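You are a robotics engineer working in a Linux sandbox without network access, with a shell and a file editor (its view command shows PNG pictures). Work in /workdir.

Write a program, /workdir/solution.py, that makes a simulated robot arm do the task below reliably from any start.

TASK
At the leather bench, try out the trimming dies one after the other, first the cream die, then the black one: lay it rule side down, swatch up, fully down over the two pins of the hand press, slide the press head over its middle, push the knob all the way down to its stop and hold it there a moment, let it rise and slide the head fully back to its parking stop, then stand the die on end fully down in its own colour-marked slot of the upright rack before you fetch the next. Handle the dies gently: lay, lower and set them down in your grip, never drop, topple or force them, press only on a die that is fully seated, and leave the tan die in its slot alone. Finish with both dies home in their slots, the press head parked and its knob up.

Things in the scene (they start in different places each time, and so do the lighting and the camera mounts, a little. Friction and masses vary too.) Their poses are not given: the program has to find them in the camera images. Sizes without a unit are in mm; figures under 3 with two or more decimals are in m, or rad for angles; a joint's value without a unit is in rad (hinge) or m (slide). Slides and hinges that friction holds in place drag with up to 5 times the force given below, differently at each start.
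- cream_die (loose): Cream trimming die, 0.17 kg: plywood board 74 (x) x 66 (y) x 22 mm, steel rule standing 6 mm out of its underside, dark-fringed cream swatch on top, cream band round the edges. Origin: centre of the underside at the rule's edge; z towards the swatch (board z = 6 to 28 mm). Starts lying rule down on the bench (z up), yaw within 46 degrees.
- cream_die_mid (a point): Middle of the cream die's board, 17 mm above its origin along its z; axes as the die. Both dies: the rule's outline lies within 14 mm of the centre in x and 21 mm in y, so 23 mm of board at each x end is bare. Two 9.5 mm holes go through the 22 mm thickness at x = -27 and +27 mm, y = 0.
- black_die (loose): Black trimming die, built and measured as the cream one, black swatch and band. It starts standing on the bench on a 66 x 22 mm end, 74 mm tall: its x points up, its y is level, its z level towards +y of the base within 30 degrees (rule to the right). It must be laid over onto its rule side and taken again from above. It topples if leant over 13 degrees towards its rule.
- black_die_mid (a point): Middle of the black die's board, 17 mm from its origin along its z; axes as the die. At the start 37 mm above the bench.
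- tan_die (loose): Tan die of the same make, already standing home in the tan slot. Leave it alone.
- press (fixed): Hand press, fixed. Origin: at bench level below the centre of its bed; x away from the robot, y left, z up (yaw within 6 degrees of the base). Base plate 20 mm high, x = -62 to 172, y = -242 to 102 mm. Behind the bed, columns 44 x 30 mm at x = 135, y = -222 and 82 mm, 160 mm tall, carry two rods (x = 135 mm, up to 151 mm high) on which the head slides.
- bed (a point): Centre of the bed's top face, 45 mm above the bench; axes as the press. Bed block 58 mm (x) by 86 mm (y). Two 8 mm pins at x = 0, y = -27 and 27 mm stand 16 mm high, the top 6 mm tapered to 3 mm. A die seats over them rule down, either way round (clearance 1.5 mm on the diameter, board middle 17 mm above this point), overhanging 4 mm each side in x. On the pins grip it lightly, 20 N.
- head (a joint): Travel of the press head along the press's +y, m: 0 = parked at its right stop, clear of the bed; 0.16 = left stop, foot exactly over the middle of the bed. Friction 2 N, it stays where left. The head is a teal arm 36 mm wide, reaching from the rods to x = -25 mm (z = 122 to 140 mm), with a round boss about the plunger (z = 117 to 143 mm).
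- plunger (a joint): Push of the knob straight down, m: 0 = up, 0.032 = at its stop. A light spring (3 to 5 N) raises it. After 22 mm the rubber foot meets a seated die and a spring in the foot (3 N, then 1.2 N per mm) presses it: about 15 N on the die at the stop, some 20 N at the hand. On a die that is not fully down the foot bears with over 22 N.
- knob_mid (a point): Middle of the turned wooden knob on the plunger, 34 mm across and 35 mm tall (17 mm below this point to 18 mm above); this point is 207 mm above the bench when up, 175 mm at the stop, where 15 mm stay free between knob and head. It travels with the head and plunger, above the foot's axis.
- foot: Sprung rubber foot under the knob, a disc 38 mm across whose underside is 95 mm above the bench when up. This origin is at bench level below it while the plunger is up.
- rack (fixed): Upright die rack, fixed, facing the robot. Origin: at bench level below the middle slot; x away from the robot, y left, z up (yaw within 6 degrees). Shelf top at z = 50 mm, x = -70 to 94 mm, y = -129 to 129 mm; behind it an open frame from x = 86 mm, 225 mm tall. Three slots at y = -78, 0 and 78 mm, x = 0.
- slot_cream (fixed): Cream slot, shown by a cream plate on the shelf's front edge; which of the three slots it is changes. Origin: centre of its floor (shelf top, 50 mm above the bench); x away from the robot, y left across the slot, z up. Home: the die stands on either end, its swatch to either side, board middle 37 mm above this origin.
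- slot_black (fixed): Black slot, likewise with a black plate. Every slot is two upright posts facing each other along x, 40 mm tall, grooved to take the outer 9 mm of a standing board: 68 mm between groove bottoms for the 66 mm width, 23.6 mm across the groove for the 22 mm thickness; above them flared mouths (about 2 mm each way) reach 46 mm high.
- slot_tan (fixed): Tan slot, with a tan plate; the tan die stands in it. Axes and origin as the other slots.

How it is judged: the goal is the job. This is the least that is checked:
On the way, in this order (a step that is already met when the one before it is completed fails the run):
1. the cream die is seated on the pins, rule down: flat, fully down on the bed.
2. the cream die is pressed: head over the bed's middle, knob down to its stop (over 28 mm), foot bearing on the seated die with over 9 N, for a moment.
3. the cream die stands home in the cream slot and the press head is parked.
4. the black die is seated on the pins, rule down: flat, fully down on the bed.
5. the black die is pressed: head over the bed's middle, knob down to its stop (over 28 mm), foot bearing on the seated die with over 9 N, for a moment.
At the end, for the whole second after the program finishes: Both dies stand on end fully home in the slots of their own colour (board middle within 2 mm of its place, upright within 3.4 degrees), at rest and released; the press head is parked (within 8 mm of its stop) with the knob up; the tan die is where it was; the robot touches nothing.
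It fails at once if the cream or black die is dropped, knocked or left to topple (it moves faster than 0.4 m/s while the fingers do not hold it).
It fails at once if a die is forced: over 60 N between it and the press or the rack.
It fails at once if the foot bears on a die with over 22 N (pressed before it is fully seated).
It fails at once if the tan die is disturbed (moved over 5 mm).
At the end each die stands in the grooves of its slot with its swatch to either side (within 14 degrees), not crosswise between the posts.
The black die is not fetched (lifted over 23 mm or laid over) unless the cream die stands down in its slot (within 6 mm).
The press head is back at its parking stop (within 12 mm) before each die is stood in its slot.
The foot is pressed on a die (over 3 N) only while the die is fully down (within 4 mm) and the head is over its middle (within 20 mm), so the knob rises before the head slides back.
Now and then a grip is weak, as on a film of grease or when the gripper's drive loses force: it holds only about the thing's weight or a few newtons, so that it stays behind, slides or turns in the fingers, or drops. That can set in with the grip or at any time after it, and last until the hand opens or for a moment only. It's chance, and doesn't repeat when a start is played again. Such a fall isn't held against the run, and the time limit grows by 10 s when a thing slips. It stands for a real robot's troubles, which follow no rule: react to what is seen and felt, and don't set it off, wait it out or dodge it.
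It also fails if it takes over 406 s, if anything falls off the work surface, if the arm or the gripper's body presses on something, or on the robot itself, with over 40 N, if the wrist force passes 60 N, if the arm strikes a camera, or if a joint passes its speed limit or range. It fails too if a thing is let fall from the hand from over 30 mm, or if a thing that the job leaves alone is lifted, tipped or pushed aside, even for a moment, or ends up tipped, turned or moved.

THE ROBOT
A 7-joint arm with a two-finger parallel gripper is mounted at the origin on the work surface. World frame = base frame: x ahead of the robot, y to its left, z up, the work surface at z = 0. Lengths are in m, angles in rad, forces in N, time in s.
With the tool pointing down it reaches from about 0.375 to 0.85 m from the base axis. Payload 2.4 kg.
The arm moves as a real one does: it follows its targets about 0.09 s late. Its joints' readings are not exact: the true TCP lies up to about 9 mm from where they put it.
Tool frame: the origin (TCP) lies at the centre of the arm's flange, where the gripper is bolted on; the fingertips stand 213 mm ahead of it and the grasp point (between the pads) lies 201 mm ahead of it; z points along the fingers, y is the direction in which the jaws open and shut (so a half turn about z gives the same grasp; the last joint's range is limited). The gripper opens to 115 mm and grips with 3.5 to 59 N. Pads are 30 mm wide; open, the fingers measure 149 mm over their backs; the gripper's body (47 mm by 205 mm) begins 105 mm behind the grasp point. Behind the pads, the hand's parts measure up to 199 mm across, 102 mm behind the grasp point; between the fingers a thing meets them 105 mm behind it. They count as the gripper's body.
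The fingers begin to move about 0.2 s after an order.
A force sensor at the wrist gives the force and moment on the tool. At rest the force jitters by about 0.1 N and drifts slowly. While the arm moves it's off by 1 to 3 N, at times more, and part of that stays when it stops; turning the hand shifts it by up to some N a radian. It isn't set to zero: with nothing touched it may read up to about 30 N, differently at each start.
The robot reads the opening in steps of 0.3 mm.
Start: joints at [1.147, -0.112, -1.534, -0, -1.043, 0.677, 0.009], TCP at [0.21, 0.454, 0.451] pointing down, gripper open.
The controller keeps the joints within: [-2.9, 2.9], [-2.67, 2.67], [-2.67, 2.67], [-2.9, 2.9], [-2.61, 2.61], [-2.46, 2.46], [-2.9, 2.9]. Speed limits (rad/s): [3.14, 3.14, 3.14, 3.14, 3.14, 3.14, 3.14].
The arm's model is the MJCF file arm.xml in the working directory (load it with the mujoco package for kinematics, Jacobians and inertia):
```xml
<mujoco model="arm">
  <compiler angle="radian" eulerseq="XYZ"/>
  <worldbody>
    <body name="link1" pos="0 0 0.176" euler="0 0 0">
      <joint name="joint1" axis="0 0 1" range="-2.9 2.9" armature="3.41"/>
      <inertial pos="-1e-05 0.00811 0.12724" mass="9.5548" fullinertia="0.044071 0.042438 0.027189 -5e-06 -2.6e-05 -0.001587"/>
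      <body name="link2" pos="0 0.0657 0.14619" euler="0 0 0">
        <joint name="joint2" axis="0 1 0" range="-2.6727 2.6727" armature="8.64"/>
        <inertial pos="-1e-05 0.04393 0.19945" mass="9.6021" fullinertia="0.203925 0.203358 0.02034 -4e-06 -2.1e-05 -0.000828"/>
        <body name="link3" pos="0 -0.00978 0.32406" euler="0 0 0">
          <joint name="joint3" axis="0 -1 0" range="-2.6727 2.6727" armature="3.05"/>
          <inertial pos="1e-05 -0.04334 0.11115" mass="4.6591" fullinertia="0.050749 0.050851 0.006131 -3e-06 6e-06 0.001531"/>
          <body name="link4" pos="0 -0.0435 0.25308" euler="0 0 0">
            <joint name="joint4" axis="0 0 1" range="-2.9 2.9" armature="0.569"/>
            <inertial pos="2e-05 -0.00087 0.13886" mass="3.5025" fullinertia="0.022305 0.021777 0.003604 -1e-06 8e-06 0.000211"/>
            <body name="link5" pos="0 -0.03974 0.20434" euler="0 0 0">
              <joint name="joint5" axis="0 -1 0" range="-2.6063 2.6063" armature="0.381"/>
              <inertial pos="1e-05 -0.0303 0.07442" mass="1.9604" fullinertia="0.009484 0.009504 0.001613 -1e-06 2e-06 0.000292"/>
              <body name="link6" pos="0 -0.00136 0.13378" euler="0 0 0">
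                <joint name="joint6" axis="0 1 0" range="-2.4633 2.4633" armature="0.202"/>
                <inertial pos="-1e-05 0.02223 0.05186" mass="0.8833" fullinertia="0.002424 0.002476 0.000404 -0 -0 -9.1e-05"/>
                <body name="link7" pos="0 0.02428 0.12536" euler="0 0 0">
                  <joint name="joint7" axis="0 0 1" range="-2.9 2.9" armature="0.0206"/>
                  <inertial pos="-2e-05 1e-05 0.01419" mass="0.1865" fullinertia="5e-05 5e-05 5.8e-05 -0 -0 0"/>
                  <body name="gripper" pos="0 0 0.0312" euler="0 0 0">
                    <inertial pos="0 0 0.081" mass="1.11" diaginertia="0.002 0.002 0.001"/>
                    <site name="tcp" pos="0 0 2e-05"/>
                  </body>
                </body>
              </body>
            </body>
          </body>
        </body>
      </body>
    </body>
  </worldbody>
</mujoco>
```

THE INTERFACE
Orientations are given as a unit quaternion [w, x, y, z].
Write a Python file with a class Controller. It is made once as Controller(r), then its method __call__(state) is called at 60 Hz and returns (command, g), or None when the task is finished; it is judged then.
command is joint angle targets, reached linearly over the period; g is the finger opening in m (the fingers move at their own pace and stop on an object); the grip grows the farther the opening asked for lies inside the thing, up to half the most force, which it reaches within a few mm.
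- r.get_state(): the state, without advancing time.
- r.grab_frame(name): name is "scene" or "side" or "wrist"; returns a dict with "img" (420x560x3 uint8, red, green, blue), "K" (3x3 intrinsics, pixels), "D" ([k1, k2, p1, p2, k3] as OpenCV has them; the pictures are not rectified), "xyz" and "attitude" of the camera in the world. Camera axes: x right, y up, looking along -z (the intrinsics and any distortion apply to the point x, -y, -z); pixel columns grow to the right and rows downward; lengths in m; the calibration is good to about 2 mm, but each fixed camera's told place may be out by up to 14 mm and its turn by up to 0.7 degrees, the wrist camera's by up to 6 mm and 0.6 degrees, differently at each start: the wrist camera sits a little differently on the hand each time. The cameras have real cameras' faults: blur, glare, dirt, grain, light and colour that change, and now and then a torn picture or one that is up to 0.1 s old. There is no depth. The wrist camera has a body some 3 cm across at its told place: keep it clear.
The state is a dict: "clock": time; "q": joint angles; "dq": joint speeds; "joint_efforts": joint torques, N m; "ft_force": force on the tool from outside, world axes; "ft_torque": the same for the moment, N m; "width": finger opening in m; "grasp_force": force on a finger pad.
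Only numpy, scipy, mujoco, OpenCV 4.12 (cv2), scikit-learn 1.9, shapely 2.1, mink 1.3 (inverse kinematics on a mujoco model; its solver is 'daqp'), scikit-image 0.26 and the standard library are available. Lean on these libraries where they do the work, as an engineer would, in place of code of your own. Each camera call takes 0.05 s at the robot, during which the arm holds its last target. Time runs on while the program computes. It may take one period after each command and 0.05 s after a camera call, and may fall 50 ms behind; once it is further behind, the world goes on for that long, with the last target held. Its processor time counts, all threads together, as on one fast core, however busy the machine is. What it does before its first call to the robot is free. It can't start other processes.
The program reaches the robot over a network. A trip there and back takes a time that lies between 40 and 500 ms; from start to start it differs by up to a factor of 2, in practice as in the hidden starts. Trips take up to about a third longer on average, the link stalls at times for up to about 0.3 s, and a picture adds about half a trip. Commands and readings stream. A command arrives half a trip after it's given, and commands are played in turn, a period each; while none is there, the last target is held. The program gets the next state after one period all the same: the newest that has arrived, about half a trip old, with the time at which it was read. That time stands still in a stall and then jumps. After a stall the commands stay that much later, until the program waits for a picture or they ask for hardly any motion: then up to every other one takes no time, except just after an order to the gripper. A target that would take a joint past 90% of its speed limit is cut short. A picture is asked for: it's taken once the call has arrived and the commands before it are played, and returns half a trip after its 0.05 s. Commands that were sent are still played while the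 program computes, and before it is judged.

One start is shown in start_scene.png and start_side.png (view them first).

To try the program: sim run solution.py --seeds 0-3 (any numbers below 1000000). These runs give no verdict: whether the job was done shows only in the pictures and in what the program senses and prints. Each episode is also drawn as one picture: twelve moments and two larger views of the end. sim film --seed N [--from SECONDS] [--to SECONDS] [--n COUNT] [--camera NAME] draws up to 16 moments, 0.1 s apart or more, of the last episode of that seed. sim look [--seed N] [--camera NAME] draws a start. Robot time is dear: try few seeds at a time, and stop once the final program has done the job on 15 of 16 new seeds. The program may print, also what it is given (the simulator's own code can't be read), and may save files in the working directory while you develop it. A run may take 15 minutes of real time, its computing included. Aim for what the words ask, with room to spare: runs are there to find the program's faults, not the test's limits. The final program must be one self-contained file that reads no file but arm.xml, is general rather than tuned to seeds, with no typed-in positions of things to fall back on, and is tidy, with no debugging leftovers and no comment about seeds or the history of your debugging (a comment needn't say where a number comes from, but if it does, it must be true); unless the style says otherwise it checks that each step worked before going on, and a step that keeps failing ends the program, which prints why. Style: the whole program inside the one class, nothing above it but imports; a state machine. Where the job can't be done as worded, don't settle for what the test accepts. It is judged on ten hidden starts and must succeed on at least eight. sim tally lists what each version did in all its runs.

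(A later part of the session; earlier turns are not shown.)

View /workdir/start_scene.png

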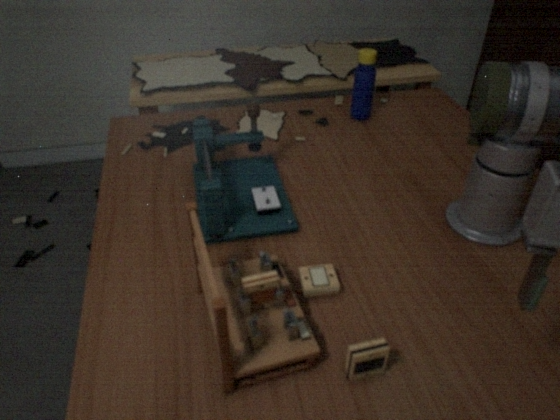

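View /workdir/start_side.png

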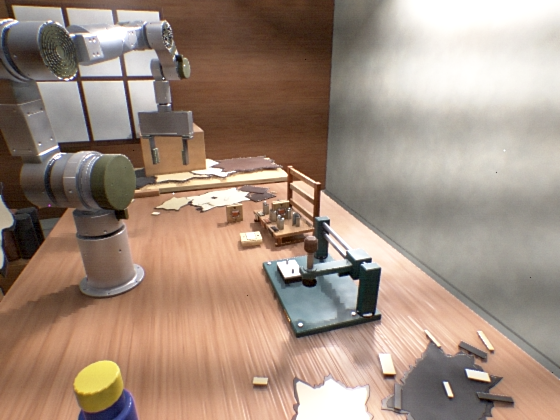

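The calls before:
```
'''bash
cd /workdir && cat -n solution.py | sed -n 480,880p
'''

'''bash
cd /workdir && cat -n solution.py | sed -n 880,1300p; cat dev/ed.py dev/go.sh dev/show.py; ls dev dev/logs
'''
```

```text
   480	        return np.eye(3)[axis] * np.sign(towards_hand[axis])
   481	
   482	    def grasps(self, task):
   483	        """Hand poses in the die's frame that suit a task, the most desirable first."""
   484	        die, eye = self.things[self.die], np.eye(3)
   485	        axis, sign = self.upward_axis(die)
   486	        up = eye[axis] * sign
   487	        options = []  # grasp point, jaw axis, direction towards the hand
   488	        if task == "turn":
   489	            for offset, lean in itertools.product((-0.003, 0.015), np.radians((40, 45, 35, 52, 30, 60))):
   490	                pairs = [(up, eye[0]), (up, -eye[0])] if axis == 2 else [(eye[2], up)]
   491	                for face, end in pairs:
   492	                    corner = 0.015 * np.sin(lean) + 0.012 * np.cos(lean)
   493	                    rise = corner + 0.004 - (0.017 if face[2] > 0 else 0.011)
   494	                    options.append((face * rise + end * offset, np.cross(face, end),
   495	                                    face * np.cos(lean) + end * np.sin(lean)))
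   496	        elif axis == 2:
   497	            options = [(up * (0.001 if sign > 0 else 0.006) + eye[1 - k] * offset, eye[k], up)
   498	                       for offset in (0, 0.01, -0.01, 0.02, -0.02) for k in (1, 0)]
   499	        else:
   500	            options = [(up * (0.0295 if axis == 0 else 0.035), eye[2], up)]
   501	            if task == "set_down":
   502	                options.insert(0, (up * (self.DIE_HALF[axis] - 0.008), eye[1 - axis], up))
   503	        for point, jaw, back in options:
   504	            both = []
   505	            for y in (jaw, -jaw):
   506	                grasp = self.pose(point)
   507	                grasp[:3, :3] = np.column_stack([np.cross(back, y), y, -back])
   508	                both.append(grasp)
   509	            if task == "turn":  # the camera, on the hand's -x side, is to face the board
   510	                both.sort(key=lambda g: g[2, 0] * -g[2, 2])
   511	            else:
   512	                both.sort(key=lambda g: self.difference(die @ g, self.hand_pose((0, 0, 0), -0.4))[1])
   513	            yield from both
   514	
   515	    def plan_grasp(self):
   516	        """A free and reachable grasp for the task, or else one to move the die into the open."""
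   517	        die = self.things[self.die]
   518	        for task, margin in ((self.task, 0.008), (self.task, 0.004), ("set_down", 0.003), ("set_down", 0.0)):
   519	            for grasp, spare in itertools.product(self.grasps(task), (0.018, 0.010)):
   520	                hand = die @ grasp
   521	                opening = 2 * self.DIE_HALF @ abs(grasp[:3, 1]) + spare
   522	                way_in = [self.backed_off(hand, d) for d in (0, 0.03, 0.06)] + [self.raised(hand, 0.025)]
   523	                room = min(self.clearance(p, opening, False, floors=False) for p in way_in)
   524	                if (room > margin and self.clearance(hand, opening, False) > 0 and self.reachable(hand)
   525	                        and self.route_to(self.backed_off(hand), opening) is not None):
   526	                    return grasp, opening, task
   527	        raise self.Setback("no room to grip the die", "search")
   528	
   529	    def plan_place(self, ups):
   530	        """A pose on the open bench, between press and rack, for the held die with an axis up."""
   531	        right, left = (np.arctan2(self.things[name][1, 3], self.things[name][0, 3]) for name in ("press", "rack"))
   532	        here = self.hand() @ self.grip
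   533	        others = self.scene_boxes(skip=self.die, floors=False)
   534	        footprints = np.concatenate([others, self.floor_boxes()[1:]])
   535	        options = []
   536	        for rank, up in enumerate(ups):
   537	            level = self.pose(turn=Rotation.align_vectors([self.UP], [up])[0].as_rotvec())
   538	            height = self.DIE_HALF @ abs(up) + (0.006 if up[2] > 0 else 0)
   539	            turning_axis = level[:3, 0 if up[1] else 1]  # points at the robot, for an easy next grip
   540	            heading = np.arctan2(turning_axis[1], turning_axis[0])
   541	            for bearing, radius in itertools.product(np.linspace(right, left + 0.3, 11), (0.40, 0.425, 0.45)):
   542	                spot = self.pose((radius * np.cos(bearing), radius * np.sin(bearing), height))
   543	                room = self.gap(spot @ self.box((-45, 45), (-45, 45), (-10, 30))[None], footprints)
   544	                for skew, side in itertools.product((0, 0.4, -0.4, np.pi / 2), (0, np.pi)):
   545	                    place = spot @ self.pose(turn=(0, 0, bearing + skew + side - heading)) @ level
   546	                    swing = abs(self.angles(place @ np.linalg.inv(self.grip))[0] - self.angles(self.target)[0])
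   547	                    way = np.linalg.norm(place[:2, 3] - here[:2, 3])
   548	                    cost = way + 0.05 * swing + 0.12 * skew ** 2 - 6 * min(room, 0.04)
   549	                    if room > 0.01:
   550	                        options.append((rank + cost, place))
   551	        options.sort(key=lambda option: option[0])
   552	        for margin, under_tips in ((0.02, 0.001), (0.006, 0.001), (0.003, -0.003)):
   553	            for _, place in options:
   554	                hand = place @ np.linalg.inv(self.grip)
   555	                if (self.clearance(hand, self.grip_width, False) > under_tips
   556	                        and all(self.clearance(p, self.grip_width + 0.016, False, floors=False) > margin
   557	                                for p in (hand, self.backed_off(hand))) and self.reachable(hand)):
   558	                    return place
   559	        raise self.Setback("no way to set the die down like this", "set_down" if len(ups) == 1 else None)
   560	
   561	    def reachable(self, hand):
   562	        """Whether the arm can get to a pose and back off from it well within its joints' ranges."""
   563	        bearing = np.arctan2(hand[1, 3], hand[0, 3])
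   564	        if hand[2, 2] > -0.4 or abs(self.angles(hand)[0] - bearing) > 2.6:
   565	            return False
   566	        outside = self.backed_off(hand, 0.085)
   567	        path = self.between(self.hand_pose(outside[:3, 3]), outside, 8) + self.between(outside, hand, 3)
   568	        joints = self.follow(path, self.posture_task.target_q + bearing * np.array([1, 0, 0, 0, 0, 0, 1]))
   569	        return joints is not None and (abs(joints[-3:]) < self.COMFORTABLE_JOINTS).all()
   570	
   571	    # ------------------------------------------------------------------ solids
   572	
   573	    @staticmethod
   574	    def box(*spans):
   575	        """The matrix that maps the cube [-1, 1]^3 onto a box given by three spans in mm."""
   576	        spans = np.array(spans) / 1e3
   577	        matrix = np.diag([*(spans[:, 1] - spans[:, 0]) / 2, 1])
   578	        matrix[:3, 3] = spans.mean(1)
   579	        return matrix
   580	
   581	    def hand_boxes(self, opening):
   582	        """Two fingers, the gripper's body, the camera and the two wrist links."""
   583	        half = opening * 500
   584	        return np.array([self.box((-15, 15), (half, half + 17), (-105, 12)),
   585	                         self.box((-15, 15), (-half - 17, -half), (-105, 12)),
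   586	                         self.box((-24, 24), (-103, 103), (-201, -102)),
   587	                         self.box((-105, -24), (-36, 12), (-205, -158)),
   588	                         self.box((-50, 50), (-50, 50), (-290, -201)),
   589	                         self.box((-75, 75), (-75, 75), (-400, -290))])
   590	
   591	    def die_boxes(self):
   592	        return np.array([self.box((-37, 37), (-33, 33), (-11, 11)), self.box((-14, 14), (-21, 21), (-17, -11))])
   593	
   594	    def floor_boxes(self):
   595	        """What a die can rest on: the bench, the press's plate and bed, and the rack's shelf."""
   596	        boxes = [self.box((-2000, 2000), (-2000, 2000), (-100, 0))]
   597	        if "rack" in self.things:
   598	            boxes += [self.things["press"] @ self.box((-62, 172), (-242, 102), (0, 18)),
   599	                      self.things["press"] @ self.box((-29, 29), (-43, 43), (20, 45)),
   600	                      self.things["rack"] @ self.box((-70, 94), (-129, 129), (0, 50))]
   601	        return np.array(boxes)
   602	
   603	    def scene_boxes(self, skip=None, floors=True):
   604	        """Everything known that the hand can hit or that can block the view, less the die `skip`."""
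   605	        boxes = [self.box((-170, 170), (-170, 170), (0, 430))]  # the robot's own column and shoulder
   606	        boxes += list(self.floor_boxes()) if floors else []
   607	        if "rack" in self.things:
   608	            y = (self.head - self.HEAD_TRAVEL) * 1e3
   609	            # Columns, pins, rods, head arm, carriage and plunger; then the rack's frame, base and posts.
   610	            press = [((113, 157), (c - 15, c + 15), (20, 160)) for c in (-222, 82)]
   611	            press += [((-4, 4), (c - 4, c + 4), (45, 61)) for c in (-27, 27)]
   612	            press += [((125, 145), (-222, 82), (100, 151)), ((-25, 135), (y - 22, y + 22), (117, 143)),
   613	                      ((105, 165), (y - 35, y + 35), (95, 165)), ((-19, 19), (y - 19, y + 19), (95, 225))]
   614	            rack = [((86, 106), (-140, 140), (0, 225)), ((-75, 94), (-135, 135), (0, 46))]
   615	            rack += [(x, (s * 1e3 - 17, s * 1e3 + 17), (50, 96)) for s in self.SLOT_Y for x in ((-39, -25), (25, 39))]
   616	            boxes += [self.things["press"] @ self.box(*b) for b in press]
   617	            boxes += [self.things["rack"] @ self.box(*b) for b in rack]
   618	            if "tan" not in self.things:
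   619	                boxes.append(self.things["rack"] @ self.box((-33, 33), (-95, 95), (96, 124)))
   620	        for name in ("cream", "black", "tan"):
   621	            if name in self.things and name != skip:
   622	                boxes += list(self.things[name] @ self.die_boxes())
   623	        return np.array(boxes)
   624	
   625	    @staticmethod
   626	    def gap(first, second):
   627	        """A lower bound on the distance between two sets of boxes, by separating axes."""
   628	        a, b = np.broadcast_arrays(first[:, None, :3].swapaxes(2, 3), second[None, :, :3].swapaxes(2, 3))
   629	        sides = np.concatenate([a[:, :, :3], b[:, :, :3]], 2)
   630	        crossed = np.cross(a[:, :, :3, None], b[:, :, None, :3]).reshape(*a.shape[:2], 9, 3)
   631	        axes = np.concatenate([sides, crossed], 2)
   632	        length = np.linalg.norm(axes, axis=3)
   633	        apart = abs(axes @ (a[:, :, 3] - b[:, :, 3])[..., None])[..., 0] - abs(axes @ sides.swapaxes(2, 3)).sum(3)
   634	        return np.where(length > 1e-9, apart / np.maximum(length, 1e-9), -1).max(2).min()
   635	
   636	    def clearance(self, hand, opening, in_transit, floors=True):
   637	        """Room round the hand. In transit the current die counts too, as load or as obstacle."""
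   638	        moving, skip = self.hand_boxes(opening), self.die
   639	        if in_transit and self.grip is not None:
   640	            moving = np.concatenate([moving, self.grip @ self.die_boxes()])
   641	        elif in_transit:
   642	            skip = None
   643	        return self.gap(hand @ moving, self.scene_boxes(skip, floors))
   644	
   645	    @staticmethod
   646	    def hidden(eye, points, boxes):
   647	        """Which points cannot be seen from `eye` because a box is in the way."""
   648	        inverse = np.linalg.inv(boxes)
   649	        start = (inverse @ np.append(eye, 1))[:, None, :3]
   650	        ray = (points - eye) @ inverse[:, :3, :3].swapaxes(1, 2) + 1e-12
   651	        enter = ((-np.sign(ray) - start) / ray).max(2)
   652	        leave = ((np.sign(ray) - start) / ray).min(2)
   653	        return ((enter < leave) & (enter < 0.985) & (leave > 0)).any(0)
   654	
   655	    # ------------------------------------------------------------------ motion
   656	
   657	    @staticmethod
   658	    def pose(shift=(0, 0, 0), turn=(0, 0, 0)):
   659	        matrix = np.eye(4)
   660	        matrix[:3, :3] = cv2.Rodrigues(np.array(turn, float))[0]
   661	        matrix[:3, 3] = shift
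   662	        return matrix
   663	
   664	    def hand_pose(self, place, yaw=0.0, tilt=0.0, roll=0.0):
   665	        """At zero angles the fingers point down, the jaws open along y and the camera is on +x."""
   666	        matrix = self.pose(place)
   667	        matrix[:3, :3] = Rotation.from_euler("ZXY", [yaw, roll, tilt]).as_matrix() * [-1, 1, -1]
   668	        return matrix
   669	
   670	    @staticmethod
   671	    def angles(hand):
   672	        """Yaw, roll and tilt of a hand pose; the yaw is on the branch that the last joint reaches."""
   673	        yaw, roll, tilt = Rotation.from_matrix(hand[:3, :3] * [-1, 1, -1]).as_euler("ZXY")
   674	        bearing = np.arctan2(hand[1, 3], hand[0, 3])
   675	        return np.array([bearing + (yaw - bearing + np.pi) % (2 * np.pi) - np.pi, roll, tilt])
   676	
   677	    def between(self, start, end, count):
   678	        ends = [np.r_[p[:3, 3], self.angles(p)] for p in (start, end)]
   679	        return [self.hand_pose(x[:3], x[3], x[5], x[4]) for x in np.linspace(*ends, count)]
   680	
   681	    def raised(self, pose, height):
   682	        return self.pose((0, 0, height)) @ pose
   683	
   684	    def backed_off(self, hand, distance=0.06):
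   685	        return hand @ self.pose((0, 0, -distance))
   686	
   687	    @staticmethod
   688	    def difference(a, b):
   689	        cosine = (np.sum(a[:3, :3] * b[:3, :3]) - 1) / 2
   690	        return np.linalg.norm(a[:3, 3] - b[:3, 3]), np.arccos(np.clip(cosine, -1, 1))
   691	
   692	    def nearest(self, pose, options):
   693	        return min(options, key=lambda option: self.difference(pose, option)[1])
   694	
   695	    def forward(self, q):
   696	        self.data.qpos[:] = q
   697	        mujoco.mj_kinematics(self.model, self.data)
   698	        matrix = np.eye(4)
   699	        matrix[:3, :3] = self.data.site_xmat[0].reshape(3, 3)
   700	        matrix[:3, 3] = self.data.site_xpos[0] + self.GRASP_POINT * matrix[:3, 2]
   701	        return matrix
   702	
   703	    def hand(self):
   704	        return self.forward(self.state["q"] + self.calibration[6:])
   705	
   706	    def solve(self, hand, q, rounds):
   707	        """Joint targets, near q, that bring the hand to a pose."""
   708	        self.reach_task.set_target(mink.SE3.from_matrix(self.backed_off(hand, self.GRASP_POINT)))
   709	        self.config.update(q + self.calibration[6:])
   710	        for _ in range(rounds):
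   711	            step = mink.solve_ik(self.config, [self.reach_task, self.posture_task], 1.0, "daqp",
   712	                                 damping=1e-7, limits=self.limits)
   713	            self.config.integrate_inplace(step, 1.0)
   714	        return self.config.q - self.calibration[6:]
   715	
   716	    def follow(self, path, q):
   717	        """Joint targets along a path of hand poses, or None if the arm cannot follow it."""
   718	        joints = []
   719	        for index, hand in enumerate(path):
   720	            q = self.solve(hand, q, 3 if 0 < index < len(path) - 1 else 6)
   721	            shift, turn = self.difference(self.forward(q + self.calibration[6:]), hand)
   722	            if shift > 0.002 or turn > 0.01:
   723	                return None
   724	            joints.append(q)
   725	        return np.array(joints)
   726	
   727	    def move(self, goal, speed=0.2, limit=16):
   728	        """A smooth straight move that stops short if the hand meets something."""
   729	        start = self.target
   730	        distance = np.linalg.norm(goal[:3, 3] - start[:3, 3])
   731	        swing = np.linalg.norm(self.angles(goal) - self.angles(start))
   732	        count = 3 + int(distance / 0.03 + swing / 0.15)
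   733	        joints = self.follow(self.between(start, goal, count), self.q)
   734	        if joints is None:
   735	            raise self.Setback("the pose is out of reach", self.recovery())
   736	        joints += np.linspace(self.q - joints[0], np.zeros(7), count)
   737	        spline = CubicSpline(np.linspace(0, 1, count), joints)
   738	        pace = 0.7 if self.grip is not None else 1.0
   739	        duration = max(0.45, distance / speed / pace, 1.6 * np.sqrt(distance),
   740	                       abs(np.diff(joints, axis=0)).max() * (count - 1) / pace)
   741	        before = self.force()
   742	        for u in np.linspace(0, 1, int(duration * self.RATE) + 1)[1:]:
   743	            self.q = spline(u ** 3 * (10 - 15 * u + 6 * u * u))
   744	            self.target = self.forward(self.q + self.calibration[6:])
   745	            yield from self.tick()
   746	            if np.linalg.norm(self.force() - before) > limit:
   747	                yield from self.recoil(start)
   748	                raise self.Setback("the hand met something on its way", self.recovery())
   749	        self.target = goal
   750	
   751	    def recoil(self, start):
   752	        """Go back to a little before where the arm was when it felt a contact."""
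   753	        here = self.hand()
   754	        away = start[:3, 3] - here[:3, 3]
   755	        back = self.pose(away * min(1, 0.008 / (np.linalg.norm(away) + 1e-9))) @ here
   756	        for self.q in np.linspace(self.q, self.solve(back, self.q, 4), 15):
   757	            yield
   758	        self.target = back
   759	        yield from self.wait(0.5)
   760	
   761	    def recovery(self):
   762	        """The state to go on in after a move has failed."""
   763	        if self.grip is not None:
   764	            return "set_down"
   765	        return "park_head" if self.head > 0 else "search" if self.slots else "survey"
   766	
   767	    def routes(self, start, goal):
   768	        """Ways between two poses, best first: straight, over the top, and over the top upright."""
   769	        yield [start, goal]
   770	        for upright, level in itertools.product((False, True), np.arange(max(start[2, 3], goal[2, 3]), 0.36, 0.02)):
   771	            a, b = (self.raised(p, level - p[2, 3]) for p in (start, goal))
   772	            middle = [self.hand_pose(p[:3, 3], self.angles(p)[0]) for p in (a, b) if upright]
   773	            yield [start, a, *middle, b, goal]
   774	
   775	    def route_to(self, goal, opening):
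   776	        """The stops of the first route that is clear and that the arm can follow, or None."""
   777	        margin = min(0.015, *(self.clearance(p, opening, True) - 0.002 for p in (self.target, goal)))
   778	        for route in self.routes(self.target, goal):
   779	            legs = [(a, b, np.dot(self.difference(a, b), (50, 6))) for a, b in itertools.pairwise(route)]
   780	            path = [p for a, b, size in legs for p in self.between(a, b, 2 + int(size))]
   781	            if all(self.clearance(p, opening, True) >= margin for p in path):
   782	                joints = self.follow(path, self.q)
   783	                if joints is not None and (abs(joints) - 0.1 < np.maximum(self.COMFORTABLE_JOINTS, abs(self.q))).all():
   784	                    return [stop for _, stop, size in legs if size > 0.005]
   785	        return None
   786	
   787	    def travel(self, goal):
   788	        stops = self.route_to(goal, max(self.opening, self.state["width"]))
   789	        if stops is None:
   790	            raise self.Setback("no clear way for the hand", self.recovery())
   791	        for stop in stops:
   792	            yield from self.move(stop)
   793	
   794	    def feel(self, direction, distance, speed, limit, zero, give=False):
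   795	        """Creep along a direction; True if a force of `limit` against it ends the move."""
   796	        while distance > 0:
   797	            force = self.force() - zero
   798	            against = -force @ direction
   799	            if against > limit:
   800	                return True
   801	            step = speed * np.clip((limit - against) / 6, 0.4, 1) / self.RATE if self.stale < 3 else 0
   802	            distance -= step
   803	            yield from self.nudge(direction * step + give * self.sidestep(force, direction))
   804	        return False
   805	
   806	    def hold_force(self, direction, wanted, seconds, zero, give=False):
   807	        for _ in range(int(seconds * self.RATE)):
   808	            force = self.force() - zero
   809	            speed = np.clip((wanted + force @ direction) * 2.5e-4, -0.004, 0.002) * (self.stale < 3)
   810	            yield from self.nudge(direction * speed / self.RATE + give * self.sidestep(force, direction))
   811	
   812	    def ease_off(self, direction):
   813	        """Stop pushing into a contact made along `direction`, without coming away from it."""
   814	        lead = max(0.0, (self.target[:3, 3] - self.hand()[:3, 3]) @ direction)
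   815	        for _ in range(12):
   816	            yield from self.nudge(-direction * lead / 12)
   817	        yield from self.wait(0.1)
   818	
   819	    def sidestep(self, force, direction):
   820	        """One period's step that gives way to a force across the direction of travel."""
   821	        across = force - direction * (force @ direction)
   822	        size = np.linalg.norm(across) + 1e-9
   823	        return across / size * np.clip((size - 2.5) * 4e-4, 0, 0.003) * (self.stale < 3) / self.RATE
   824	
   825	    def nudge(self, shift):
   826	        self.target = self.pose(shift) @ self.target
   827	        self.q = self.solve(self.target, self.q, 1)
   828	        yield from self.tick()
   829	
   830	    def tick(self):
   831	        """Let one period pass, watching that a held die is still between the fingers."""
   832	        yield
   833	        if self.grip is not None:
   834	            self.empty = self.empty + 1 if self.state["grasp_force"] < 0.2 else 0
   835	            if self.empty > 6:
   836	                yield from self.brake()
   837	                raise self.Setback("the die slipped out of the fingers", "search")
   838	
   839	    def brake(self):
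   840	        velocity = np.array(self.state["dq"]) * (np.linalg.norm(self.state["dq"]) > 0.1)
   841	        for share in np.linspace(1, 0, 10):
   842	            self.q = self.q + velocity * share / self.RATE
   843	            yield
   844	        self.target = self.forward(self.q + self.calibration[6:])
   845	
   846	    def wait(self, seconds):
   847	        for _ in range(int(seconds * self.RATE)):
   848	            yield
   849	
   850	    def force(self):
   851	        return np.mean(self.forces, 0)
   852	
   853	    def settle(self):
   854	        yield from self.wait(0.3)
   855	        for _ in range(self.RATE):
   856	            if self.stale < 2 and abs(self.state["q"] - self.q).max() < 0.003 and abs(self.state["dq"]).max() < 0.02:
   857	                break
   858	            yield
   859	
   860	    def tare(self):
   861	        """The force reading with nothing touched; rises first if the hand rests on something."""
   862	        yield from self.settle()
   863	        yield from self.wait(0.15)
   864	        for _ in range(3):
   865	            if (self.force() - self.free_force)[2] < 9:
   866	                return self.force()
   867	            yield from self.move(self.raised(self.target, 0.012), speed=0.03, limit=np.inf)
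   868	            yield from self.settle()
   869	        raise self.Setback("the hand is pressing on something")
   870	
   871	    # ------------------------------------------------------------------ edge models
   872	
   873	    @staticmethod
   874	    def outline(corners, normal, kind, piece):
   875	        """Pieces of a flat polygon's edges: rows of start, end, face normal, inward direction, kind."""
   876	        corners, rows = np.array(corners, float), []
   877	        for a, b in zip(corners, np.roll(corners, -1, 0)):
   878	            length = np.linalg.norm(b - a)
   879	            inward = np.cross(normal, (b - a) / length)
   880	            inward *= np.sign(inward @ (corners.mean(0) - a))
```

```text
   880	            inward *= np.sign(inward @ (corners.mean(0) - a))
   881	            cuts = np.linspace(a, b, max(1, round(length / piece)) + 1) / 1e3
   882	            rows += [np.r_[p, q, normal, inward, kind] for p, q in itertools.pairwise(cuts)]
   883	        return np.array(rows)
   884	
   885	    def rectangle(self, centre, half, normal, kind, piece=14):
   886	        u, v = [np.eye(3)[k] * half[k] for k in range(3) if not normal[k]]
   887	        return self.outline(np.add(centre, [-u - v, u - v, u + v, v - u]), normal, kind, piece)
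   888	
   889	    def die_edges(self, colour):
   890	        half, parts = self.DIE_HALF * 1e3, []
   891	        for normal in np.vstack([np.eye(3), -np.eye(3)]):
   892	            parts.append(self.rectangle(normal * half, half, normal, self.STEP))
   893	            if not normal[2]:
   894	                kind = self.STEP if colour == "cream" else self.DARK
   895	                band = self.rectangle(normal * (half + 0.3) + (0, 0, 2.9), (37, 33, 3.9), normal, kind)
   896	                parts.append(band[abs(band[:, 11]) > 0.5])
   897	        parts.append(self.rectangle((0, 0, 11.4), (18.2, 28, 0), self.UP, self.DARK))
   898	        if colour == "cream":
   899	            parts.append(self.rectangle((0, 0, 11.9), (15.7, 24.7, 0), self.UP, self.BRIGHT))
   900	        angles = np.arange(6) * np.pi / 3
   901	        ring = 5.2 * np.column_stack([np.cos(angles), np.sin(angles), np.zeros(6)])
   902	        parts += [self.outline(ring + (x, 0, 11 * side), self.UP * side, self.STEP, 14)
   903	                  for x in (-27, 27) for side in (1, -1)]
   904	        parts.append(self.rectangle((0, 0, -15), (8.2, 11.2, 0), -self.UP, self.STEP, 8))  # rubber inside the rule
   905	        return np.vstack(parts)
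   906	
   907	    def press_edges(self):
   908	        return np.vstack([self.rectangle((0, 0, 45), (29.4, 43.4, 0), self.UP, self.BRIGHT, 10),
   909	                          self.rectangle((55, -70, 18.3), (117, 172, 0), self.UP, self.STEP, 40)])
   910	
   911	    def rack_edges(self):
   912	        shelf = self.rectangle((12, 0, 50), (82, 129, 0), self.UP, self.STEP, 22)
   913	        plates = [self.rectangle((-55.9, y * 1e3, 51.3), (9.4, 22.3, 0), self.UP, self.DARK, 11) for y in self.SLOT_Y]
   914	        return np.vstack(plates + [shelf[shelf[:, 0] + shelf[:, 3] < 0.14]])
   915	
   916	    # ------------------------------------------------------------------ vision
   917	
   918	    def picture(self):
   919	        yield from self.settle()
   920	        frame = self.robot.grab_frame("wrist")
   921	        yield
   922	        told = self.pose(frame["xyz"])
   923	        told[:3, :3] = Rotation.from_quat(frame["attitude"], scalar_first=True).as_matrix() * [1, -1, -1]
   924	        q = np.array(self.state["q"])
   925	        self.view = SimpleNamespace(image=frame["img"].astype(np.float32), K=np.array(frame["K"]), q=q,
   926	                                    mount=np.linalg.inv(self.forward(q)) @ told, width=self.state["width"])
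   927	        return self.view
   928	
   929	    def camera(self, view, calibration=None):
   930	        c = self.calibration if calibration is None else calibration
   931	        return self.forward(view.q + c[6:]) @ view.mount @ self.pose(c[:3], c[3:6])
   932	
   933	    @staticmethod
   934	    def apply(pose, points):
   935	        return points @ pose[:3, :3].T + pose[:3, 3]
   936	
   937	    def project(self, view, pose, points):
   938	        """Pixels of points whose frame has this pose in the camera's frame."""
   939	        p = self.apply(pose, points)
   940	        return p[..., :2] / np.maximum(p[..., 2:], 1e-3) * view.K.diagonal()[:2] + view.K[:2, 2]
   941	
   942	    def hand_in(self, view):
   943	        """The parts of the hand that block a view: the fingers, a little enlarged, and the body."""
   944	        fingers = self.hand_boxes(view.width)[:2]
   945	        fingers[:, range(3), range(3)] += 0.001
   946	        body = self.box((-23.5, 23.5), (-103, 103), (-201, -105))
   947	        return self.forward(view.q + self.calibration[6:]) @ np.array([*fingers, body])
   948	
   949	    def measure(self, view, edges, pose, blockers, reach):
   950	        """Search `reach` pixels across each visible piece of a model for the edge it stands for."""
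   951	        camera = self.camera(view)
   952	        seen = np.linalg.inv(camera) @ pose
   953	        middle = (edges[:, :3] + edges[:, 3:6]) / 2
   954	        world = self.apply(pose, middle)
   955	        ray = camera[:3, 3] - world
   956	        facing = (edges[:, 6:9] @ pose[:3, :3].T * ray).sum(1) / np.linalg.norm(ray, axis=1)
   957	        a, b, pixel = (self.project(view, seen, p) for p in (edges[:, :3], edges[:, 3:6], middle))
   958	        length = np.linalg.norm(b - a, axis=1)
   959	        size = np.array(view.image.shape[1::-1])
   960	        keep = (facing > 0.11) & (length > 1.5) & (abs(pixel - size / 2) < size / 2 - 10).all(1)
   961	        keep[keep] = ~self.hidden(camera[:3, 3], world[keep], blockers)
   962	        if keep.sum() < 4:
   963	            return None
   964	        edges, middle, a, b, pixel, length = (x[keep] for x in (edges, middle, a, b, pixel, length))
   965	        normal = (b - a)[:, ::-1] * (-1, 1) / length[:, None]
   966	        inward = self.project(view, seen, middle + 1e-3 * edges[:, 9:12]) - pixel
   967	        normal *= np.sign((inward * normal).sum(1))[:, None]
   968	
   969	        across = np.arange(-reach - 3, reach + 3.1, 0.5)
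   970	        along = a[:, None] + (b - a)[:, None] * np.linspace(0.12, 0.88, 7)[:, None]
   971	        grid = (along[:, :, None] + normal[:, None, None] * across[:, None]).astype(np.float32)
   972	        strips = cv2.remap(view.image, grid.reshape(-1, len(across), 2), None, cv2.INTER_LINEAR,
   973	                           borderMode=cv2.BORDER_REPLICATE)
   974	        profile = strips.reshape(len(edges), 7, len(across), 3).mean(1)
   975	        burnt_out = profile[:, len(across) // 2 - 3:len(across) // 2 + 4].mean(2).min(1) > 242
   976	        profile /= profile.mean((1, 2), keepdims=True) + 15
   977	        slope = 2 * gaussian_filter1d(profile, 1.3, axis=1, order=1)
   978	        rise, kind = slope.mean(2), edges[:, 12:]
   979	        response = np.where(kind == self.STEP, np.sqrt((slope ** 2).mean(2)), kind * rise)
   980	
   981	        peak = (response >= np.roll(response, 1, 1)) & (response > np.roll(response, -1, 1)) & (abs(across) <= reach)
   982	        merit = peak * np.sqrt(np.maximum(response, 0)) * np.exp(-0.75 * (across / reach) ** 2)
   983	        best = np.clip(merit.argmax(1), 1, len(across) - 2)
   984	        rows = np.arange(len(edges))
   985	        left, top, right = (response[rows, best + k] for k in (-1, 0, 1))
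   986	        hit = merit.max(1) > 0
   987	        offset = hit * (across[best] + 0.25 * (left - right) / np.minimum(left - 2 * top + right, -1e-9))
   988	        return SimpleNamespace(view=view, points=middle, normal=normal, pixel=pixel + normal * offset[:, None],
   989	                               strength=hit * top ** 2 / (top ** 2 + 0.025 ** 2), rise=np.tanh(rise[rows, best] / 0.04),
   990	                               size=np.minimum(length, 10) / np.where(burnt_out, 40, 10))
   991	
   992	    def misfit(self, match, seen, bloom):
   993	        """Pixels between model and picture, given that bright areas spread by `bloom` pixels."""
   994	        return ((self.project(match.view, seen, match.points) - match.pixel) * match.normal).sum(1) - bloom * match.rise
   995	
   996	    def residuals(self, match, seen, reach, bloom=0.0):
   997	        """Misfits in units of their noise, with those of wrong matches damped (Cauchy)."""
   998	        scaled = self.misfit(match, seen, bloom) / (reach / 4)
   999	        return np.sign(scaled) * np.sqrt(np.log1p(scaled ** 2) * match.size) * match.strength * reach / 2
  1000	
  1001	    def support(self, pairs, tolerance=0.65, bloom=0.0):
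  1002	        """The share of a model's visible edges that the pictures show; few edges count for less."""
  1003	        shown = sum((m.size * m.strength * np.exp(-0.5 * (self.misfit(m, seen, bloom) / tolerance) ** 2)).sum()
  1004	                    for m, seen in pairs)
  1005	        return shown / (sum(m.size.sum() for m, _ in pairs) + 6)
  1006	
  1007	    def fit(self, name, views, guess, spread, axes=np.eye(3), reaches=(6, 4, 2, 2)):
  1008	        """Refine a thing's pose and return it with its support.
  1009	
  1010	        `spread` is how far the guess may be out along (mm) and about (degrees) `axes`.
  1011	        """
  1012	        sigma = np.r_[np.multiply(spread[:3], 1e-3), np.radians(spread[3:]), 0.3]
  1013	        cameras = [np.linalg.inv(self.camera(view)) for view in views]
  1014	        scene = self.scene_boxes(skip=name)
  1015	        blockers = [np.concatenate([self.hand_in(view), scene]) for view in views]
  1016	
  1017	        def moved(x):
  1018	            pose = self.pose(turn=axes @ (x * sigma)[3:6]) @ guess
  1019	            pose[:3, 3] = guess[:3, 3] + axes @ (x * sigma)[:3]
  1020	            return pose
  1021	
  1022	        def errors(x):
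  1023	            pose = moved(x)
  1024	            return np.concatenate([x] + [self.residuals(m, camera @ pose, reach, x[6] * sigma[6])
  1025	                                         for m, camera in matches])
  1026	
  1027	        x = np.zeros(7)
  1028	        for reach in reaches:
  1029	            matches = [(self.measure(view, self.edges[name], moved(x), boxes, reach), camera)
  1030	                       for view, boxes, camera in zip(views, blockers, cameras)]
  1031	            matches = [(m, camera) for m, camera in matches if m]
  1032	            if not matches:
  1033	                return guess, 0.0
  1034	            x = least_squares(errors, x, max_nfev=4).x
  1035	        return moved(x), self.support([(m, camera @ moved(x)) for m, camera in matches], bloom=x[6] * sigma[6])
  1036	
  1037	    def adjust(self, views, reaches):
  1038	        """Fit the calibration and the places of all things to all views; returns each thing's support."""
  1039	        names = ["press", "rack", "cream", "black"]
  1040	        sigma = np.r_[[0.003] * 3, [0.006] * 3, [0.005] * 7, [0.02, 0.02, 0.1] * len(names)]
  1041	        start = [self.things[name] for name in names]
  1042	
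  1043	        def unpack(x):
  1044	            values = x * sigma
  1045	            poses = [self.pose((*(pose[:2, 3] + v[:2]), 0), (0, 0, v[2])) @ self.pose((*-pose[:2, 3], 0)) @ pose
  1046	                     for pose, v in zip(start, values[13:].reshape(-1, 3))]
  1047	            return values[:13], poses, [np.linalg.inv(self.camera(view, values[:13])) for view in views]
  1048	
  1049	        def errors(x):
  1050	            _, poses, cameras = unpack(x)
  1051	            return np.concatenate([x] + [self.residuals(m, cameras[i] @ poses[j], reach) for i, j, m in matches])
  1052	
  1053	        x = np.r_[self.calibration, np.zeros(3 * len(names))] / sigma
  1054	        for reach in reaches:
  1055	            matches = []
  1056	            for j, name in enumerate(names):
  1057	                scene = self.scene_boxes(skip=name)
  1058	                for i, view in enumerate(views):
  1059	                    blockers = np.concatenate([self.hand_in(view), scene])
  1060	                    if match := self.measure(view, self.edges[name], self.things[name], blockers, reach):
  1061	                        matches.append((i, j, match))
  1062	            x = least_squares(errors, x, max_nfev=4).x
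  1063	            self.calibration, poses, cameras = unpack(x)
  1064	            self.things.update(zip(names, poses))
  1065	        return {name: self.support([(m, cameras[i] @ poses[j]) for i, j, m in matches if j == k])
  1066	                for k, name in enumerate(names)}
  1067	
  1068	    def detect(self, name, view, rest, height, yaws, count=3):
  1069	        """Likely poses of a thing resting as `rest`, from the edges of its faces at a height.
  1070	
  1071	        The picture is rectified onto that plane and its edge directions are matched to the model's.
  1072	        """
  1073	        cell, camera = 0.0015, self.camera(view)
  1074	        centre = camera[:3, 3] + camera[:3, 2] * (height - camera[2, 3]) / camera[2, 2]
  1075	        xs, ys = (c + np.arange(-144, 144) * cell for c in centre[:2])
  1076	        plane = np.dstack([*np.meshgrid(xs, ys), np.full((len(ys), len(xs)), height)])
  1077	        grid = self.project(view, np.linalg.inv(camera), plane).astype(np.float32)
  1078	        blocked = self.hidden(camera[:3, 3], plane[2::4, 2::4].reshape(-1, 3), self.hand_in(view))
  1079	        valid = cv2.remap(np.ones(view.image.shape[:2], np.uint8), grid, None, cv2.INTER_NEAREST)
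  1080	        valid *= ~blocked.reshape(len(ys) // 4, -1).repeat(4, 0).repeat(4, 1)
  1081	        image = np.log(cv2.GaussianBlur(cv2.remap(view.image, grid, None, cv2.INTER_LINEAR), (0, 0), 0.7) + 15)
  1082	        gx, gy = cv2.Scharr(image, -1, 1, 0) / 32, cv2.Scharr(image, -1, 0, 1) / 32
  1083	        gain = cv2.erode(valid, np.ones((7, 7), np.uint8)) / ((gx ** 2 + gy ** 2).mean(2) + 0.05 ** 2)
  1084	        field = [cv2.GaussianBlur(f.mean(2) * gain, (0, 0), 0.8) for f in (gx ** 2 - gy ** 2, 2 * gx * gy)]
  1085	
  1086	        edges = self.edges[name]
  1087	        in_plane = abs(self.apply(rest, edges[:, :3])[:, 2] - height) < 0.002
  1088	        edges = edges[in_plane & (edges[:, 6:9] @ rest[2, :3] > 0.9)]
  1089	        points = self.apply(rest, np.linspace(edges[:, :3], edges[:, 3:6], 6)[1:].reshape(-1, 3))
  1090	        inward = np.tile(edges[:, 9:12] @ rest[:3, :3].T, (5, 1))
  1091	        directions = np.arctan2(inward[:, 1], inward[:, 0])
  1092	        radius = int(np.linalg.norm(points[:, :2], axis=1).max() / cell) + 2
  1093	        yaws, scores = np.radians(yaws), []
  1094	        for yaw in yaws:
  1095	            turned = self.apply(self.pose(turn=(0, 0, yaw)), points)
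  1096	            columns, rows = np.rint(turned[:, :2] / cell).astype(int).T + radius
  1097	            score = 0
  1098	            for channel, wave in zip(field, (np.cos, np.sin)):
  1099	                kernel = np.zeros((2 * radius + 1,) * 2, np.float32)
  1100	                np.add.at(kernel, (rows, columns), wave(2 * (directions + yaw)))
  1101	                score = score + cv2.filter2D(channel, -1, kernel, borderType=cv2.BORDER_CONSTANT)
  1102	            scores.append(score)
  1103	        best, poses = np.max(scores, 0), []
  1104	        for _ in range(count):
  1105	            row, column = np.unravel_index(best.argmax(), best.shape)
  1106	            yaw = yaws[np.argmax([score[row, column] for score in scores])]
  1107	            poses.append(self.pose((xs[column], ys[row], 0), (0, 0, yaw)) @ rest)
  1108	            cv2.circle(best, (int(column), int(row)), 10, -1, -1)
  1109	        return poses
  1110	
  1111	    def read_slots(self, views):
  1112	        """Tell the slots apart by their plates' brightness, and check that the tan die agrees."""
  1113	        rack, samples = self.things["rack"], [[], [], []]
  1114	        for view, (k, y) in itertools.product(views, enumerate(self.SLOT_Y)):
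  1115	            points = np.array([(-0.057, y + d, 0.0515) for d in (-0.01, 0, 0.01, -0.032, 0.032)])
  1116	            camera = self.camera(view)
  1117	            pixels = self.project(view, np.linalg.inv(camera) @ rack, points)
  1118	            blockers = np.concatenate([self.hand_in(view), self.scene_boxes(floors=False)])
  1119	            inside = (pixels > 3).all() and (pixels < np.array(view.image.shape[1::-1]) - 4).all()
  1120	            if inside and not self.hidden(camera[:3, 3], self.apply(rack, points), blockers).any():
  1121	                shade = [cv2.getRectSubPix(view.image, (3, 3), tuple(p))[..., 1:].mean() for p in pixels]
  1122	                samples[k].append(np.mean(shade[:3]) / np.mean(shade[3:]))
  1123	        if not all(samples):
  1124	            raise self.Setback("cannot see the slots' plates", "survey")
  1125	        order = np.argsort([np.median(s) for s in samples])
  1126	        self.slots = {colour: self.SLOT_Y[k] for colour, k in zip(("black", "tan", "cream"), order)}
  1127	        self.things["tan"] = self.home_pose(np.eye(4), "tan")
  1128	        scores = {}
  1129	        for colour, side in itertools.product(self.slots, (1, -1)):
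  1130	            guess = self.home_pose(self.pose(turn=(side * np.pi / 2, 0, 0)), colour)
  1131	            scores[colour, side] = self.fit("tan", views, guess, (1, 1, 1, 1, 1, 1), reaches=(3, 2))
  1132	        colour, side = max(scores, key=lambda key: scores[key][1])
  1133	        if colour != "tan":
  1134	            self.slots = {}
  1135	            raise self.Setback("the tan die and the slots' plates do not agree", "survey")
  1136	        self.things["tan"] = scores[colour, side][0]
  1137	
  1138	    def confirm_die(self, spread):
  1139	        """Measure the resting die where it is believed to be, stepping back if the view is poor."""
  1140	        guess = self.things[self.die]
  1141	        pose, score = self.fit(self.die, [(yield from self.picture())], guess, spread)
  1142	        if score < self.GOOD_FIT:
  1143	            yield from self.move(self.backed_off(self.target, 0.025))
  1144	            views = [self.view, (yield from self.picture())]
  1145	            pose, score = max((self.fit(self.die, views, self.pose((x, y, 0)) @ guess, spread)
  1146	                               for x, y in itertools.product((0, -0.008, 0.008), repeat=2)), key=lambda f: f[1])
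  1147	            if score < self.FAIR_FIT:
  1148	                raise self.Setback(f"the {self.die} die is not where it should be", "search")
  1149	        self.things[self.die] = self.rested(pose)
  1150	
  1151	    def sight(self, fixture):
  1152	        """Correct a fixture's place from the latest picture, which shows it beside the held die."""
  1153	        self.things[self.die] = self.hand() @ self.grip
  1154	        sideways = (0.7, 0.7, 0.01, 0.01, 0.01, 0.01)
  1155	        pose, score = self.fit(fixture, [self.view], self.things[fixture], sideways, reaches=(2, 2))
  1156	        if score > self.FAIR_FIT and self.difference(pose, self.things[fixture])[0] < 0.002:
  1157	            self.things[fixture] = pose
  1158	
  1159	    def rested(self, die):
  1160	        """The pose made level, if the die evidently lies or stands flat on a known surface."""
  1161	        axis, sign = self.upward_axis(die)
  1162	        height = self.DIE_HALF[axis] + (0.006 if (axis, sign) == (2, 1) else 0)
  1163	        floor = min((0, 0.02, 0.045, 0.05), key=lambda z: abs(die[2, 3] - height - z))
  1164	        if abs(die[2, axis]) < np.cos(0.05) or abs(die[2, 3] - height - floor) > 0.003:
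  1165	            return die
  1166	        level = self.pose(turn=np.cross(die[:3, axis] * sign, self.UP)) @ die
  1167	        level[:3, 3] = *die[:2, 3], height + floor
  1168	        return level
  1169	
  1170	    def check_grip(self):
  1171	        """Measure the die in the hand; returns how far it has shifted and turned since last time."""
  1172	        for _ in range(2):
  1173	            view = yield from self.picture()
  1174	            hand = self.forward(view.q + self.calibration[6:])
  1175	            pose, score = self.fit(self.die, [view], hand @ self.grip, (2, 1, 0.7, 0.5, 0.7, 1.5), hand[:3, :3])
  1176	            slid = self.fit(self.die, [view], pose, (5, 1, 5, 0.5, 8, 1), hand[:3, :3], (8, 5, 3, 2))
  1177	            if score < self.GOOD_FIT + 0.04 or self.grip_is_weak():
  1178	                slid = max(slid, self.find_in_hand(view, hand), key=lambda f: f[1])
  1179	            if slid[1] > max(score + 0.12, self.GOOD_FIT - 0.04):
  1180	                pose, score = slid
  1181	            if score > self.FAIR_FIT:
  1182	                grip = np.linalg.inv(hand) @ pose
  1183	                change, self.grip = self.difference(grip, self.grip), grip
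  1184	                return change
  1185	            for _ in range(10):
  1186	                yield from self.tick()
  1187	        self.say("The die is hard to see in the hand; going on by feel.")
  1188	        return 0.0, 0.0
  1189	
  1190	    def find_in_hand(self, view, hand):
  1191	        """Search the ways a die can slide and turn between the pads."""
  1192	        seen, blockers, tried = np.linalg.inv(self.camera(view)), self.hand_in(view), []
  1193	        for x, z, turn in itertools.product(range(-24, 25, 8), range(-12, 37, 8), range(-90, 91, 15)):
  1194	            grip = self.pose(turn=(0, np.radians(turn), 0)) @ self.grip
  1195	            grip[:3, 3] = self.grip[:3, 3] + (x / 1e3, 0, z / 1e3)
  1196	            if match := self.measure(view, self.edges[self.die], hand @ grip, blockers, 5):
  1197	                tried.append((self.support([(match, seen @ hand @ grip)], 3), hand @ grip))
  1198	        tried.sort(key=lambda t: -t[0])
  1199	        return max((self.fit(self.die, [view], guess, (6, 1, 6, 0.5, 10, 1), hand[:3, :3]) for _, guess in tried[:12]),
  1200	                   key=lambda f: f[1], default=(None, 0))
  1201	
  1202	    def look_down_on(self, x, y):
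  1203	        """A picture from as low over a place as is safe with a stray die about."""
  1204	        radius = np.hypot(x, y)
  1205	        x, y = np.multiply((x, y), np.clip(radius, 0.39, 0.7) / radius)
  1206	        for height in np.arange(0.17, 0.3, 0.02):
  1207	            hand = self.hand_pose((x, y, height))
  1208	            if self.clearance(hand, self.MAX_OPENING, False) > 0.04:
  1209	                break
  1210	        yield from self.travel(hand)
  1211	        return (yield from self.picture())
  1212	
  1213	    def die_candidates(self, view):
  1214	        """Poses that the current die may have come to rest in, any way up on any surface."""
  1215	        bench, plate, bed, shelf = self.floor_boxes()
  1216	        for turn, middle, top in (((0, 0, 0), 0.017, 0.028), ((np.pi, 0, 0), 0.011, 0.022),
  1217	                                  ((0, -np.pi / 2, 0), 0.037, 0.074), ((np.pi / 2, 0, 0), 0.033, 0.066)):
  1218	            for level, floor in ((0, bench), (0.02, plate), (0.05, bed), (0.05, shelf), (0.096, shelf)):
  1219	                if level and np.linalg.norm(floor[:2, 3] - self.camera(view)[:2, 3]) > 0.3:
  1220	                    continue
  1221	                rest = self.pose((0, 0, level + middle), turn)
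  1222	                for pose in self.detect(self.die, view, rest, level + top, range(0, 180, 9), 3 if level else 4):
  1223	                    beyond = (abs(np.linalg.solve(floor, pose[:, 3])[:2]) - 1) * np.linalg.norm(floor[:3, :2], axis=0)
  1224	                    if beyond.max() < 0.025:
  1225	                        yield pose
  1226	                        if top > 0.05:
  1227	                            yield pose @ self.pose(turn=np.pi * pose[2, :3])
  1228	
  1229	    def best_fits(self, views, guesses, count):
  1230	        """The best distinct fits of the current die that are not one of the other dies."""
  1231	        others = [self.things[name][:3, 3] for name in ("cream", "black", "tan") if name != self.die]
  1232	        fits = [self.fit(self.die, views, guess, (8, 8, 6, 6, 6, 8), reaches=(7, 4, 2)) for guess in guesses
  1233	                if np.linalg.norm(others - guess[:3, 3], axis=1).min() > 0.03]
  1234	        best = []
  1235	        for pose, score in sorted(fits, key=lambda f: -f[1]):
  1236	            sunk = self.gap(pose @ self.die_boxes(), self.floor_boxes()) < -0.005
  1237	            if not sunk and all(np.dot(self.difference(pose, other), (1, 0.05)) > 0.008 for other, _ in best):
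  1238	                best.append((pose, score))
  1239	        return best[:count]
  1240	
  1241	    def find_lost_die(self, guesses):
  1242	        """Look where the die was last known and then farther afield; two views must agree."""
  1243	        x, y = guesses[-1][:2, 3]
  1244	        guesses = guesses + [self.seat_pose(guesses[-1]), self.home_pose(guesses[-1])]
  1245	        for dx, dy in ((-0.03, 0), (-0.03, 0.13), (-0.03, -0.13), (-0.13, 0), (0.08, 0)):
  1246	            first = yield from self.look_down_on(x + dx, y + dy)
  1247	            fits = self.best_fits([first], guesses, 1)
  1248	            if not fits or fits[0][1] < self.GOOD_FIT + 0.1:
  1249	                fits = self.best_fits([first], guesses + list(self.die_candidates(first)), 6)
  1250	            if not fits or fits[0][1] < 0.3:
  1251	                continue
  1252	            u, v = fits[0][0][:2, 3]
  1253	            views = [first, (yield from self.look_down_on(u - 0.02, v + np.copysign(0.05, v - y - dy)))]
  1254	            fits = self.best_fits(views, [pose for pose, _ in fits], 2)
  1255	            if fits and fits[0][1] < self.GOOD_FIT + 0.05:
  1256	                leaning = [self.raised(pose, 0.008) @ self.pose(turn=angle * axis) for pose, _ in fits
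  1257	                           for axis in np.eye(3) for angle in (-0.6, -0.3, 0.3, 0.6)]
  1258	                fits = self.best_fits(views, [pose for pose, _ in fits] + leaning, 1)
  1259	            if fits and fits[0][1] > self.FAIR_FIT + 0.05:
  1260	                return self.rested(self.fit(self.die, views, fits[0][0], (3, 3, 3, 3, 3, 3), reaches=(3, 2))[0])
  1261	        raise self.Setback(f"cannot find the {self.die} die")
s=open('/workdir/solution.py').read()
def rep(a,b):
    global s
    assert s.count(a)>=1,a
    s=s.replace(a,b)
def block(a,b,new):
    global s
    i=s.index(a);j=s.index(b,i) if b else len(s);s=s[:i]+new+s[j:]
def save(): open('/workdir/solution.py','w').write(s)
cd /workdir; export OMP_NUM_THREADS=1 OPENBLAS_NUM_THREADS=1
python dev/mk.py $2; sim run dev/run.py --seeds $1 > dev/out.txt; cat dev/out.txt >> dev/all.txt
grep -v -E 'Head slid to (160.0|0.0) |is home' dev/out.txt
import sys,pickle,glob,os,cv2,numpy as np;sys.path.insert(0,'/workdir')
from types import SimpleNamespace as NS
from solution import Controller
np.set_printoptions(precision=2,suppress=True,linewidth=170)
def load(i):
    fn=sorted(glob.glob('/workdir/dev/logs/*.pkl'),key=os.path.getmtime)[-1] if i=='last' else '/workdir/dev/logs/%s.pkl'%i
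    D=pickle.load(open(fn,'rb'));c=Controller(None);c.calibration=D['cal'];c.slots=D['slots']
    V=[NS(**{**v,'image':v['image'].astype('f4')}) for v in D['V']];return D,c,V
if __name__=='__main__':
    D,c,V=load(sys.argv[1])
    if len(sys.argv)==2:
        for t,s in D['txt']:print('%6.1f %s'%(t,s))
        sys.exit()
    ims=[];full=len(sys.argv)>3
    for i in eval(sys.argv[2]):
        v=V[i];fs=[f for f in D['F'] if i in f[1]];x0,y0,w,h,S=(0,0,560,420,1) if full else (165,130,200,190,2)
        im=cv2.resize(v.image[y0:y0+h,x0:x0+w].astype('u1'),None,fx=S,fy=S,interpolation=cv2.INTER_CUBIC);sc=0
        if fs:
            n,_,g,p,sc,cal=max(fs,key=lambda f:f[4]);c.calibration=cal;c.things=v.things
            m=c.measure(v,c.edges[n],p,np.concatenate([c.hand_in(v),c.scene_boxes(skip=n)]),2)
            if m:
                for a in (c.project(v,np.linalg.inv(c.camera(v))@p,m.points)-(x0,y0)+.5)*S-.5:cv2.circle(im,tuple(np.rint(a*8).astype(int)),8,(0,0,255),-1,cv2.LINE_AA,3)
        cv2.putText(im,'%d t=%.0f %.2f'%(i,v.t,sc),(3,15),0,0.5,(0,255,255),1);ims.append(im)
    n=3 if full else 4
    while len(ims)%n: ims.append(ims[0]*0)
    cv2.imwrite('/workdir/pics/a.png',np.vstack([np.hstack(ims[i:i+n]) for i in range(0,len(ims),n)])[...,::-1])
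dev:
a.py
all.txt
b.py
ba.py
d0
d1
dims.py
ed.py
explore.py
final1.txt
final2.txt
final3.txt
go.sh
grab.py
hand.py
inj.py
local.py
lock
logs
mk.py
mont.py
off.py
ortho.py
out.txt
plan.py
plot.py
refit.py
rel.py
replay.py
resid.py
run.py
short.py
show.py
vis.py
zoom.py

dev/logs:
1647189.pkl
2122284.pkl
4558442.pkl
4561547.pkl
4605147.pkl
4645548.pkl
471495.pkl
473429.pkl
4807763.pkl
4809711.pkl
543427.pkl
599340.pkl
6686350.pkl
6694150.pkl
6758840.pkl
6769398.pkl
7636656.pkl
7662164.pkl
7703590.pkl
7741672.pkl
7743469.pkl
7766287.pkl
7785574.pkl
7820497.pkl
8240182.pkl
```

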